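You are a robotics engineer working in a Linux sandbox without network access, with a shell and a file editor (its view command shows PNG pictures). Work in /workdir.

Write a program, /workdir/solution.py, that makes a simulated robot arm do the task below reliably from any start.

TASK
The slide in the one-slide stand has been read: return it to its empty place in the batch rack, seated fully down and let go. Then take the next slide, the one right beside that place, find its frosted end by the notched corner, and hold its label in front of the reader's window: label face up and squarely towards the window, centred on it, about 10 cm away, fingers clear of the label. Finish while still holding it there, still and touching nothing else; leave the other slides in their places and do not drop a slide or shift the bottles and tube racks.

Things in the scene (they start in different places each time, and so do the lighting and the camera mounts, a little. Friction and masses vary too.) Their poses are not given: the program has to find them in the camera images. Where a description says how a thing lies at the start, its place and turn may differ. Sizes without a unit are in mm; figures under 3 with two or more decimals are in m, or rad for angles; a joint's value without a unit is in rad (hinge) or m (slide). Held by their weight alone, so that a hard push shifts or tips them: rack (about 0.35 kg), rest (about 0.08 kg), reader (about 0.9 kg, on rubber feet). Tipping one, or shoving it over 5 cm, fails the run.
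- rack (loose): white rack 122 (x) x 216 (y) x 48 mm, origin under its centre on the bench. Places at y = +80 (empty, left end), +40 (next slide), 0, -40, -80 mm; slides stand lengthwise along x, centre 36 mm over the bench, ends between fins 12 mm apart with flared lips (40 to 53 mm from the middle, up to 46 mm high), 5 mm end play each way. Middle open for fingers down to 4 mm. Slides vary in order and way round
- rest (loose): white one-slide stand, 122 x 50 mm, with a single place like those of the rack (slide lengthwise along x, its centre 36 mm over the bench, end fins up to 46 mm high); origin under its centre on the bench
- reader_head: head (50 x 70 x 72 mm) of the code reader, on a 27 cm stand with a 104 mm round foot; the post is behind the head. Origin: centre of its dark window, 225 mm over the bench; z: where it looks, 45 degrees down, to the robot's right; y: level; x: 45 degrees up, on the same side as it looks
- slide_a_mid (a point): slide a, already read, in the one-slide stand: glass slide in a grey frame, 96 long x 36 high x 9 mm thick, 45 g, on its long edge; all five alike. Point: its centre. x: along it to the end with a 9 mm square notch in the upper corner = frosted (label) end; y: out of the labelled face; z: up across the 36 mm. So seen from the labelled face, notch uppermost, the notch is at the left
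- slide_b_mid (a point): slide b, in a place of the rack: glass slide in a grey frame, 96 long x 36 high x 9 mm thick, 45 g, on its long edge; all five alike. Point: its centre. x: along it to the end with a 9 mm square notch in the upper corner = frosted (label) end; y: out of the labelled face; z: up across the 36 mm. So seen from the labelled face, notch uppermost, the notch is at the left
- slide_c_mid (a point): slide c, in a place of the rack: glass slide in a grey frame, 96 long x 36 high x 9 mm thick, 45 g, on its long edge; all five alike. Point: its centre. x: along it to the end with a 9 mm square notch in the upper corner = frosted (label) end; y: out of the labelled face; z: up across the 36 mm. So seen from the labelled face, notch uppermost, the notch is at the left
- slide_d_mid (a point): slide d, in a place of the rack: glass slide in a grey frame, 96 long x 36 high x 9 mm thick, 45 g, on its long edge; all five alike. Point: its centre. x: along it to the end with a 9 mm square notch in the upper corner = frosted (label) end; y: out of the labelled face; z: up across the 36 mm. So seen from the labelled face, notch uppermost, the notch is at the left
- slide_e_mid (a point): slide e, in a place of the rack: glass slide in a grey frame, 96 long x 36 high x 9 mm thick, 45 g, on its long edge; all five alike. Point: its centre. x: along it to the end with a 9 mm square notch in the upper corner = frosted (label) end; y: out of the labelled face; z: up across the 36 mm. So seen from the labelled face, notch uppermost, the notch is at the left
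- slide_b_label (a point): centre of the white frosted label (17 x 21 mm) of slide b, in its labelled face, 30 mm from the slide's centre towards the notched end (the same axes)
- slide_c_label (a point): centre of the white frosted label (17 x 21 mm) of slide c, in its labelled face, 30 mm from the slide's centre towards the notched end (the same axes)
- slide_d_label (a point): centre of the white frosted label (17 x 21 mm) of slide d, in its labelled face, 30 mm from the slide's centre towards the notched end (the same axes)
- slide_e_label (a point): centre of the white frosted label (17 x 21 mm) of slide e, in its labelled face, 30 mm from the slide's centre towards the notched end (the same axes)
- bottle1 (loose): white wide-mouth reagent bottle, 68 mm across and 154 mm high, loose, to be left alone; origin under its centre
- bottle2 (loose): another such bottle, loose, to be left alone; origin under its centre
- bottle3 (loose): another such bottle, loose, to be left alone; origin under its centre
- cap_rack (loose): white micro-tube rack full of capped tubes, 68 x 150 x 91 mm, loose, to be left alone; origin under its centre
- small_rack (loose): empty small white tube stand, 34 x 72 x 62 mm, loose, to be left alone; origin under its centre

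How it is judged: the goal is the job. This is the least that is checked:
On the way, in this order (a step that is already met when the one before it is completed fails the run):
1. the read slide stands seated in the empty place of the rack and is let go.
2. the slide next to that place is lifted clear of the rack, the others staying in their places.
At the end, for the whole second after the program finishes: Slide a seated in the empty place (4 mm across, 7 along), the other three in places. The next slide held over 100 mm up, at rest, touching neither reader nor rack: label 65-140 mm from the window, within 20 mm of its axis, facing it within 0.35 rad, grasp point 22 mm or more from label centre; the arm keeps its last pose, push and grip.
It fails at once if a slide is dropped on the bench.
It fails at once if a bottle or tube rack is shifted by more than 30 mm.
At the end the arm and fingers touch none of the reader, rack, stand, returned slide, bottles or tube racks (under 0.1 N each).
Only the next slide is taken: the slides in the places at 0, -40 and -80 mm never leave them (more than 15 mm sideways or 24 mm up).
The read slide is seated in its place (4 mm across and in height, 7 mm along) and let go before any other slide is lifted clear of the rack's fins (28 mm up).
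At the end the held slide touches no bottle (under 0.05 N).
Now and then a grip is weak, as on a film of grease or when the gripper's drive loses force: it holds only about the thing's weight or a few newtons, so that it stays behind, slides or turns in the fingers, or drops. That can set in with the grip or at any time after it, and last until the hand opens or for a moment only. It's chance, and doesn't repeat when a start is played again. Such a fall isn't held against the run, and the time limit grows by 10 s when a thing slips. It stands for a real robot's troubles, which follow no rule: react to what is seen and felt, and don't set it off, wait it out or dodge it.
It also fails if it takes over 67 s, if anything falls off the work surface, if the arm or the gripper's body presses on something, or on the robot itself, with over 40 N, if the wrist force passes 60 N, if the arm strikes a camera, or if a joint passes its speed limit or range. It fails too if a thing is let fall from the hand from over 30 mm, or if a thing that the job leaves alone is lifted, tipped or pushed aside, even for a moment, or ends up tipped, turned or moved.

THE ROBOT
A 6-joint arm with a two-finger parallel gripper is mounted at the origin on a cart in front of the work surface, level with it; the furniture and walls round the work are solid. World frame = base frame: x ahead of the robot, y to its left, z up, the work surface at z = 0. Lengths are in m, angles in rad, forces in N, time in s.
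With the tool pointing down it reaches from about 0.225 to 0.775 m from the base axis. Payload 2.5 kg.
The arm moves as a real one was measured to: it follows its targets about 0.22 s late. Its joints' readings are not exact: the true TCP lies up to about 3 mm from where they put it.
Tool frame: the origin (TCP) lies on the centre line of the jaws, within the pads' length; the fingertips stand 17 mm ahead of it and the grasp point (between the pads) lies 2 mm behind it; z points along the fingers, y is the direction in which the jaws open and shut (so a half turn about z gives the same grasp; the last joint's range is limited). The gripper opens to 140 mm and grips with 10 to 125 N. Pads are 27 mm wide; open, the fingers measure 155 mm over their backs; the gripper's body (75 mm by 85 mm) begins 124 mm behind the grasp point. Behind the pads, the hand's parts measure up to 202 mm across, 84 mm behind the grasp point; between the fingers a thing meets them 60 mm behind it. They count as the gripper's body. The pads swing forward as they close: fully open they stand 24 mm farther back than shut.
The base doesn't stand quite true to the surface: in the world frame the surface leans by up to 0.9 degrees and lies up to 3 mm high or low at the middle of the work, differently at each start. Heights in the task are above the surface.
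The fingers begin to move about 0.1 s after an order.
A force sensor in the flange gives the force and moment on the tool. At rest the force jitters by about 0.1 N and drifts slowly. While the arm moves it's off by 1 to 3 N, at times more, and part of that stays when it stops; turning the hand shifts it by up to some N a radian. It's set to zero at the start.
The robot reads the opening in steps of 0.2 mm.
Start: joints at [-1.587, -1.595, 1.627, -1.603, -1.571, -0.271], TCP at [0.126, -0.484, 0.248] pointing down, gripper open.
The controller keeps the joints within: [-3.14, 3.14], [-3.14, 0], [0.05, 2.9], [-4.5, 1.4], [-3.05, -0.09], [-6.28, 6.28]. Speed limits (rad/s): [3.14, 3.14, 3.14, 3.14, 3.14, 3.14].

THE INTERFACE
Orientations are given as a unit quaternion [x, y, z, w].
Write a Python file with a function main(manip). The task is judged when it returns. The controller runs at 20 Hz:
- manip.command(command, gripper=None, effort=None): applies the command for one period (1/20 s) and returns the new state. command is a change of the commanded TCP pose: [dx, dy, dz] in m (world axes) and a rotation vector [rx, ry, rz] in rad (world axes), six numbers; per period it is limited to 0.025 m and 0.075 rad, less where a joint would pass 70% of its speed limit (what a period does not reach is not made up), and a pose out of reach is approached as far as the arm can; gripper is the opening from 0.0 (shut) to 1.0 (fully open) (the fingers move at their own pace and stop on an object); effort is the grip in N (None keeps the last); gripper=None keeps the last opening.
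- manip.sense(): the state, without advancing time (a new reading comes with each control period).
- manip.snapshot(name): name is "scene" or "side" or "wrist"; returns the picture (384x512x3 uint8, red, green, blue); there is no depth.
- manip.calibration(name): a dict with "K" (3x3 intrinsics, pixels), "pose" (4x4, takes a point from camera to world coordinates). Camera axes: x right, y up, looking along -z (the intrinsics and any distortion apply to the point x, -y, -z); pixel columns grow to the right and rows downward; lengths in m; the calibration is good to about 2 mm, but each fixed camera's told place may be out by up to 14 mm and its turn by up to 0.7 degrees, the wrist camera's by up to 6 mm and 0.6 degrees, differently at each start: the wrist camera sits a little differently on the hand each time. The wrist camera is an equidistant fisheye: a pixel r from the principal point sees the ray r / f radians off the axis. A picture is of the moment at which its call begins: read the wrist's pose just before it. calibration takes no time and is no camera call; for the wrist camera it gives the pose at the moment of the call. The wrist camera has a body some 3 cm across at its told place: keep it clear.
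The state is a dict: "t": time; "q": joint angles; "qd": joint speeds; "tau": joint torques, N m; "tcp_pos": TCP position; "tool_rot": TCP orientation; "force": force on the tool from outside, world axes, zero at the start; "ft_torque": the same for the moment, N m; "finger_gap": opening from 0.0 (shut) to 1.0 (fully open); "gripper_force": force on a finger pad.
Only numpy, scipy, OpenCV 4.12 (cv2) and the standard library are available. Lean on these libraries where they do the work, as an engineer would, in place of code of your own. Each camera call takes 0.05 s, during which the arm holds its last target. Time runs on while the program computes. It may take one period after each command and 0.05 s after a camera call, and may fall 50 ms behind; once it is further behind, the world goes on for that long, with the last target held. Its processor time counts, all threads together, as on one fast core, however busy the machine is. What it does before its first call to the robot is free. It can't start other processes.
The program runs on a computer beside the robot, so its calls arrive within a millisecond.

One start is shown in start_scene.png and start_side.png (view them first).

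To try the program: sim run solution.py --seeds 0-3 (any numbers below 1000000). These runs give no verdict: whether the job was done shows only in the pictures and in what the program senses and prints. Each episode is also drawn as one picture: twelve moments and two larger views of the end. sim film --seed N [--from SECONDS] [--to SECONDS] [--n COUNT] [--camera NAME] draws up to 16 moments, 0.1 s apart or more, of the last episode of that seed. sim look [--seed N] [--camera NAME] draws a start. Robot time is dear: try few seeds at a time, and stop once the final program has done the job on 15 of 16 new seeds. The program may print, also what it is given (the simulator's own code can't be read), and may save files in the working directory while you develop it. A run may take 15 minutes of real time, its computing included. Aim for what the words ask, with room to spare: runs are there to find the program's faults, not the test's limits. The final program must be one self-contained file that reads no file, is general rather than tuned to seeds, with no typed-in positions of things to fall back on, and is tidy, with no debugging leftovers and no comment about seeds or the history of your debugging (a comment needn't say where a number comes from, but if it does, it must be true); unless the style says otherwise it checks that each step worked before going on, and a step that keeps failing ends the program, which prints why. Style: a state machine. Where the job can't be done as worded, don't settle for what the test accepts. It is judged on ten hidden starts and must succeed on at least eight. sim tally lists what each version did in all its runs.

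```bash
cd /workdir; ls -la; sim --help; nproc; python3 -c "import cv2,scipy,numpy;print(cv2.__version__,scipy.__version__,numpy.__version__)"
```

View /workdir/start_scene.png

View /workdir/start_side.png

```text
total 576
drwxr-xr-x  3 agent agent   4096 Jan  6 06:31 .
drwxr-xr-x 23 root  root    4096 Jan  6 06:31 ..
drwxr-xr-x  2 agent agent   4096 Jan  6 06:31 pics
-rw-r--r--  1 agent agent 299776 Jan  1  1970 start_scene.png
-rw-r--r--  1 agent agent 272243 Jan  1  1970 start_side.png
usage: sim [-h] {run,look,film,tally} ...

positional arguments:
  {run,look,film,tally}

options:
  -h, --help            show this help message and exit
4
4.12.0 1.16.1 2.3.5
```

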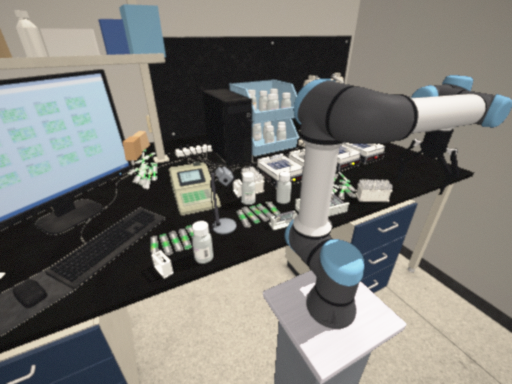

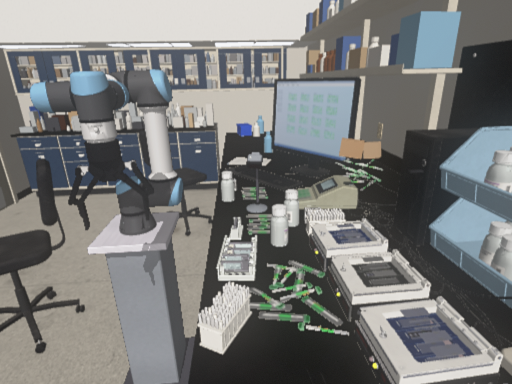

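```bash
cd /workdir; for c in run look film tally; do sim $c --help; done; ls pics; sim look --seed 1 --camera wrist; sim look --seed 1 --camera side; sim look --seed 2; ls pics; python3 -c "import matplotlib" ; python3 -c "import PIL"
```

```text
usage: sim run [-h] [--seeds SEEDS] [--film] program

positional arguments:
  program

options:
  -h, --help     show this help message and exit
  --seeds SEEDS
  --film
usage: sim look [-h] [--seed SEED] [--camera CAMERA]

options:
  -h, --help       show this help message and exit
  --seed SEED
  --camera CAMERA
usage: sim film [-h] [--seed SEED] [--from START] [--to STOP] [--n N]
                [--camera CAMERA]

options:
  -h, --help       show this help message and exit
  --seed SEED
  --from START
  --to STOP
  --n N
  --camera CAMERA
usage: sim tally [-h] [program]

positional arguments:
  program

options:
  -h, --help  show this help message and exit
picture: /workdir/pics/look_1.png
picture: /workdir/pics/look_2.png
picture: /workdir/pics/look_3.png
look_1.png
look_2.png
look_3.png
Traceback (most recent call last):
  File "<string>", line 1, in <module>
    import matplotlib
ModuleNotFoundError: No module named 'matplotlib'
```

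View /workdir/pics/look_1.png

View /workdir/pics/look_2.png

View /workdir/pics/look_3.png

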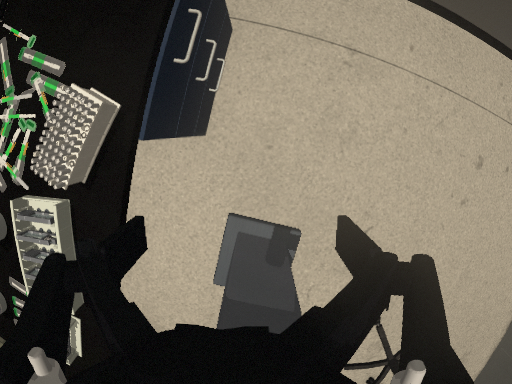

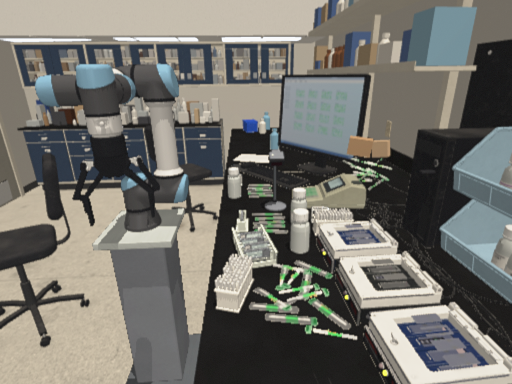

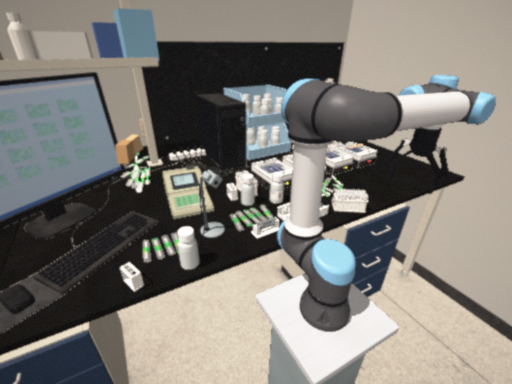

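```bash
mkdir -p /workdir/d; cd /workdir; cat > p0.py <<'E'
import numpy as np, cv2, pickle,time
from scipy.spatial.transform import Rotation as R
np.set_printoptions(precision=4,suppress=True)
def main(m):
    s=m.sense(); print(s)
    T=np.eye(4);T[:3,:3]=R.from_quat(s['tool_rot']).as_matrix();T[:3,3]=s['tcp_pos']
    print(T)
    out={}
    for n in ['scene','side','wrist']:
        c=m.calibration(n); print(n,c)
        out[n]=(c,m.snapshot(n))
    print(np.linalg.inv(T)@np.array(c['pose']))
    pickle.dump(out,open('d/start.pkl','wb'))
E
sim run p0.py --seeds 0; ls d pics
```

```text
seed 0: ran (1.45 s)
  peaks (forces smoothed over 0.04 s; joint_speed as a share of its limit): {'wrist_N': 0.02, 'joint_speed': 0.0}
  printed:
    {'t': 0.0, 'q': array([-1.5873, -1.5945,  1.6272, -1.6035, -1.5708, -0.2713]), 'qd': array([ 0.0002, -0.0002, -0.0008, -0.0003, -0.0004, -0.0003]), 'tau': array([ -0.1132, -22.1908, -23.7267,  -2.661 ,  -0.0013,   0.0032]), 'tcp_pos': array([ 0.126 , -0.4839,  0.2482]), 'tool_rot': array([ 0.7912, -0.6115, -0.    ,  0.    ]), 'force': array([0., 0., 0.]), 'ft_torque': array([-0.    , -0.0006,  0.0003]), 'gripper_force': 0.0, 'finger_gap': 0.9997499999999999}
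    [[ 0.2521 -0.9677 -0.      0.126 ]
     [-0.9677 -0.2521 -0.     -0.4839]
     [ 0.      0.     -1.      0.2482]
     [ 0.      0.      0.      1.    ]]
    scene {'K': array([[266.9788,   0.    , 251.3913],
           [  0.    , 266.9788, 193.5967],
           [  0.    ,   0.    ,   1.    ]]), 'pose': array([[-0.4981,  0.4206, -0.7583, -0.3697],
           [-0.8664, -0.2766,  0.4157,  0.4491],
           [-0.0349,  0.864 ,  0.5022,  0.722 ],
           [ 0.    ,  0.    ,  0.    ,  1.    ]])}
    side {'K': array([[309.87  ,   0.    , 261.5642],
           [  0.    , 309.87  , 191.934 ],
           [  0.    ,   0.    ,   1.    ]]), 'pose': array([[ 0.996 ,  0.0535, -0.071 ,  0.4234],
           [-0.0841,  0.3088, -0.9474, -1.2545],
           [-0.0287,  0.9496,  0.3121,  0.5619],
           [ 0.    ,  0.    ,  0.    ,  1.    ]])}
    wrist {'K': array([[297.3186,   0.    , 255.1344],
           [  0.    , 297.3186, 193.3397],
           [  0.    ,   0.    ,   1.    ]]), 'pose': array([[-0.9676,  0.2466,  0.0539,  0.1361],
           [-0.2524, -0.9464, -0.2015, -0.551 ],
           [ 0.0013, -0.2086,  0.978 ,  0.4549],
           [ 0.    ,  0.    ,  0.    ,  1.    ]])}
    [[ 0.0004  0.978   0.2086  0.0675]
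     [ 1.     -0.0001 -0.0014  0.0072]
     [-0.0013  0.2086 -0.978  -0.2067]
     [ 0.      0.      0.      1.    ]]
1 run
d:
start.pkl

pics:
look_1.png
look_2.png
look_3.png
```

```bash
cd /workdir; cat > t.py <<'E'
import pickle,numpy as np,cv2
o=pickle.load(open('d/start.pkl','rb'))
def bp(c,u,v,z=0):
    K=c['K'];P=c['pose'];d=P[:3,:3]@[(u-K[0,2])/K[0,0],-(v-K[1,2])/K[1,1],-1]
    return (P[:3,3]+d*(z-P[2,3])/d[2]).round(3)
ims=[]
for n in ['scene','side']:
    c,im=o[n];K=c['K'];P=np.linalg.inv(c['pose'])
    im=cv2.resize(im[:,:,::-1],None,fx=3,fy=3,interpolation=cv2.INTER_CUBIC)
    for x in np.arange(.3,.91,.1):
        for y in np.arange(-.6,.61,.1):
            p=P@[x,y,0,1];u=(K[0,2]+K[0,0]*p[0]/-p[2])*3+1;v=(K[1,2]-K[1,1]*p[1]/-p[2])*3+1
            cv2.circle(im,(int(u),int(v)),2,(0,0,255) if abs(y)>.01 else (0,255,255),-1)
    cv2.imwrite(f'd/{n}.png',im[350:1100,350:1250])
E
python3 t.py
```

View /workdir/d/side.png

View /workdir/d/scene.png

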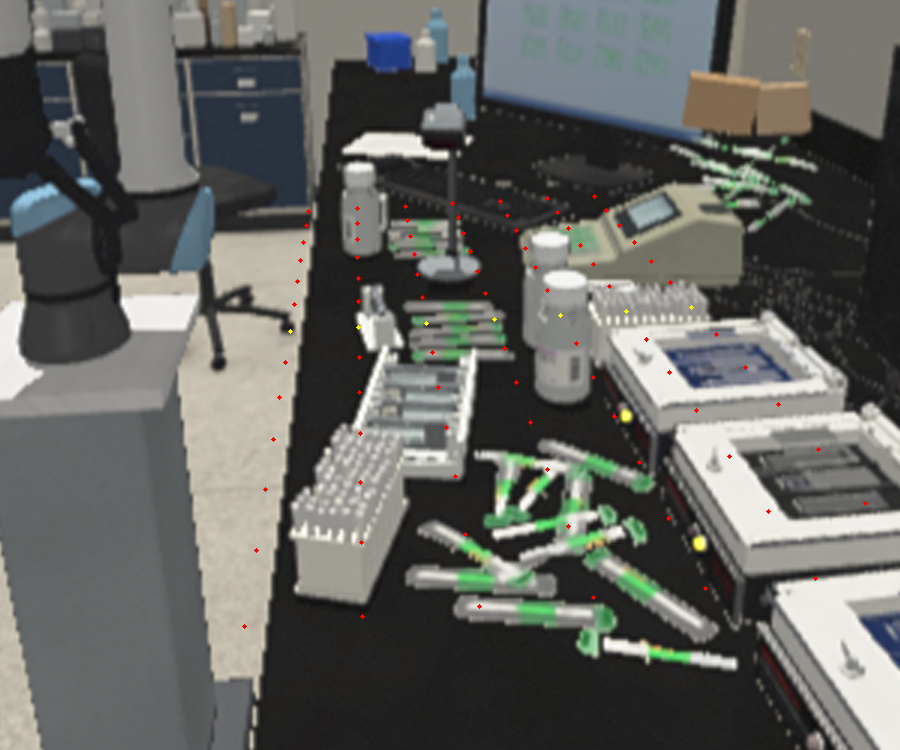

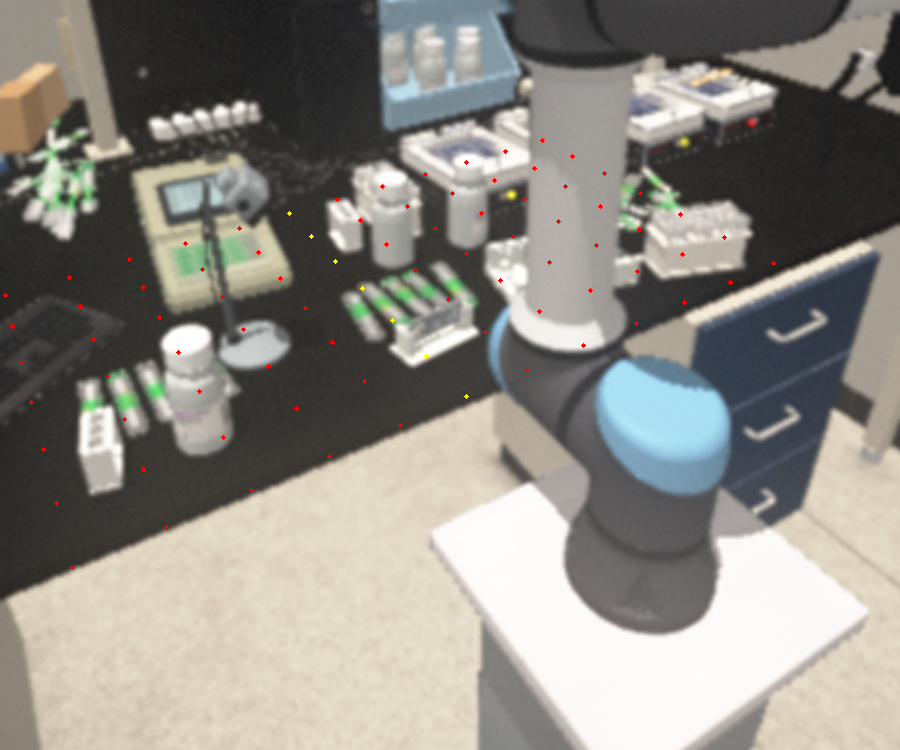

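```bash
cd /workdir; cat > p1.py <<'E'
import numpy as np, cv2, pickle,time,os,glob
from scipy.spatial.transform import Rotation as R, Slerp
np.set_printoptions(precision=4,suppress=True)
def down(yaw,tilt=0): return R.from_euler('z',yaw)*R.from_euler('x',np.pi)*R.from_euler('y',tilt)
def main(m):
    s=m.sense(); P=[s['tcp_pos'].copy(),R.from_quat(s['tool_rot'])]
    def go(p,r,v=.35):
        p=np.array(p);T=max(np.linalg.norm(p-P[0])/v,(r*P[1].inv()).magnitude()/.8,.3)
        n=int(T*20)+1;p0,r0=P;rv=(r*r0.inv()).as_rotvec();l=0
        for i in range(1,n+1):
            u=(1-np.cos(np.pi*i/n))/2
            m.command(np.r_[(p-p0)*(u-l),rv*(u-l)]);l=u
        P[:]=p,r
        for i in range(10): s=m.command(np.zeros(6))
        print(s['t'],s['tcp_pos']-p,(R.from_quat(s['tool_rot'])*r.inv()).as_rotvec(),s['q'],s['force'])
    out=[]
    def snap(n='wrist'):
        out.append((n,m.sense(),m.calibration(n),m.snapshot(n)))
    snap('scene');snap('side')
    go([.36,-.36,.27],down(-.6));snap()
    go([.42,-.2,.25],down(0));snap();snap('scene');snap('side')
    go([.42,-.27,.14],down(0));snap()
    go([.40,-.12,.22],down(0.7));snap()
    go([.40,-.05,.2],down(1.57));snap()
    go([.40,-.05,.2],down(0));snap()
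    go([.42,-.05,.22],down(1.57,.6));snap()
    go([.45,-.0,.19],down(1.57,1.0));snap()
    pickle.dump(out,open('d/s%d.pkl'%len(glob.glob('d/s?.pkl')),'wb'))
E
sim run p1.py --seeds 0; cat > t.py <<'E'
import pickle,numpy as np,cv2,sys
o=pickle.load(open(sys.argv[1],'rb'))
ims=[x[3][:,:,::-1] for x in o if x[0]=='wrist']
while len(ims)%3: ims.append(ims[0]*0)
cv2.imwrite('d/m.png',np.vstack([np.hstack(ims[i:i+3]) for i in range(0,len(ims),3)]))
E
python3 t.py d/s0.pkl
```

View /workdir/d/m.png

```text
seed 0: ran (14.68 s, 0.13 s of it while the program computed)
  peaks (forces smoothed over 0.04 s; joint_speed as a share of its limit): {'wrist_N': 2.46, 'joint_speed': 0.48}
  printed:
    1.5 [-0.0006 -0.0003 -0.0001] [ 0.     -0.     -0.0018] [-1.0531 -1.5729  1.5504 -1.5483 -1.5708 -0.4513] [-6.8896 -0.7646 -0.4013]
    2.8 [-0.0002 -0.0005  0.0001] [-0.     -0.     -0.0021] [-0.7377 -1.6801  1.7018 -1.5925 -1.5708 -0.7357] [-10.3293  -5.4535  -0.4654]
    3.85 [0.     0.0006 0.0009] [ 0.0002  0.0002 -0.0001] [-0.8422 -1.5528  1.8644 -1.8821 -1.5708 -0.8421] [-10.5486  -5.2762   0.0966]
    5.3 [ 0.0001 -0.0004 -0.0002] [-0.0001 -0.0001 -0.0018] [-0.6187 -1.7965  1.8745 -1.6489 -1.5708 -1.317 ] [-10.925  -11.8939  -0.4359]
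    6.95 [ 0.     -0.0001  0.    ] [ 0.      0.     -0.0016] [-0.4635 -1.8301  1.95   -1.6907 -1.5708 -2.0319] [ -6.3996 -17.5435   0.0396]
    9.5 [ 0.  0. -0.] [0.     0.     0.0009] [-0.4632 -1.8301  1.9501 -1.6908 -1.5708 -0.4641] [-10.5676  -5.5151  -0.1607]
    12.15 [-0. -0. -0.] [-0.0003  0.0003 -0.0008] [-0.7919 -1.6094  1.748  -1.257  -1.1625 -2.4562] [ -5.6355 -15.727   -5.3758]
    13.2 [-0.0002 -0.0003  0.0001] [-0.0025  0.0002  0.0002] [-0.8058 -1.3897  1.7526 -1.0931 -0.9495 -2.661 ] [ -5.9952 -13.1408  -6.5211]
seed 0 drawn, picture: /workdir/pics/film_2_0.png
1 run
```

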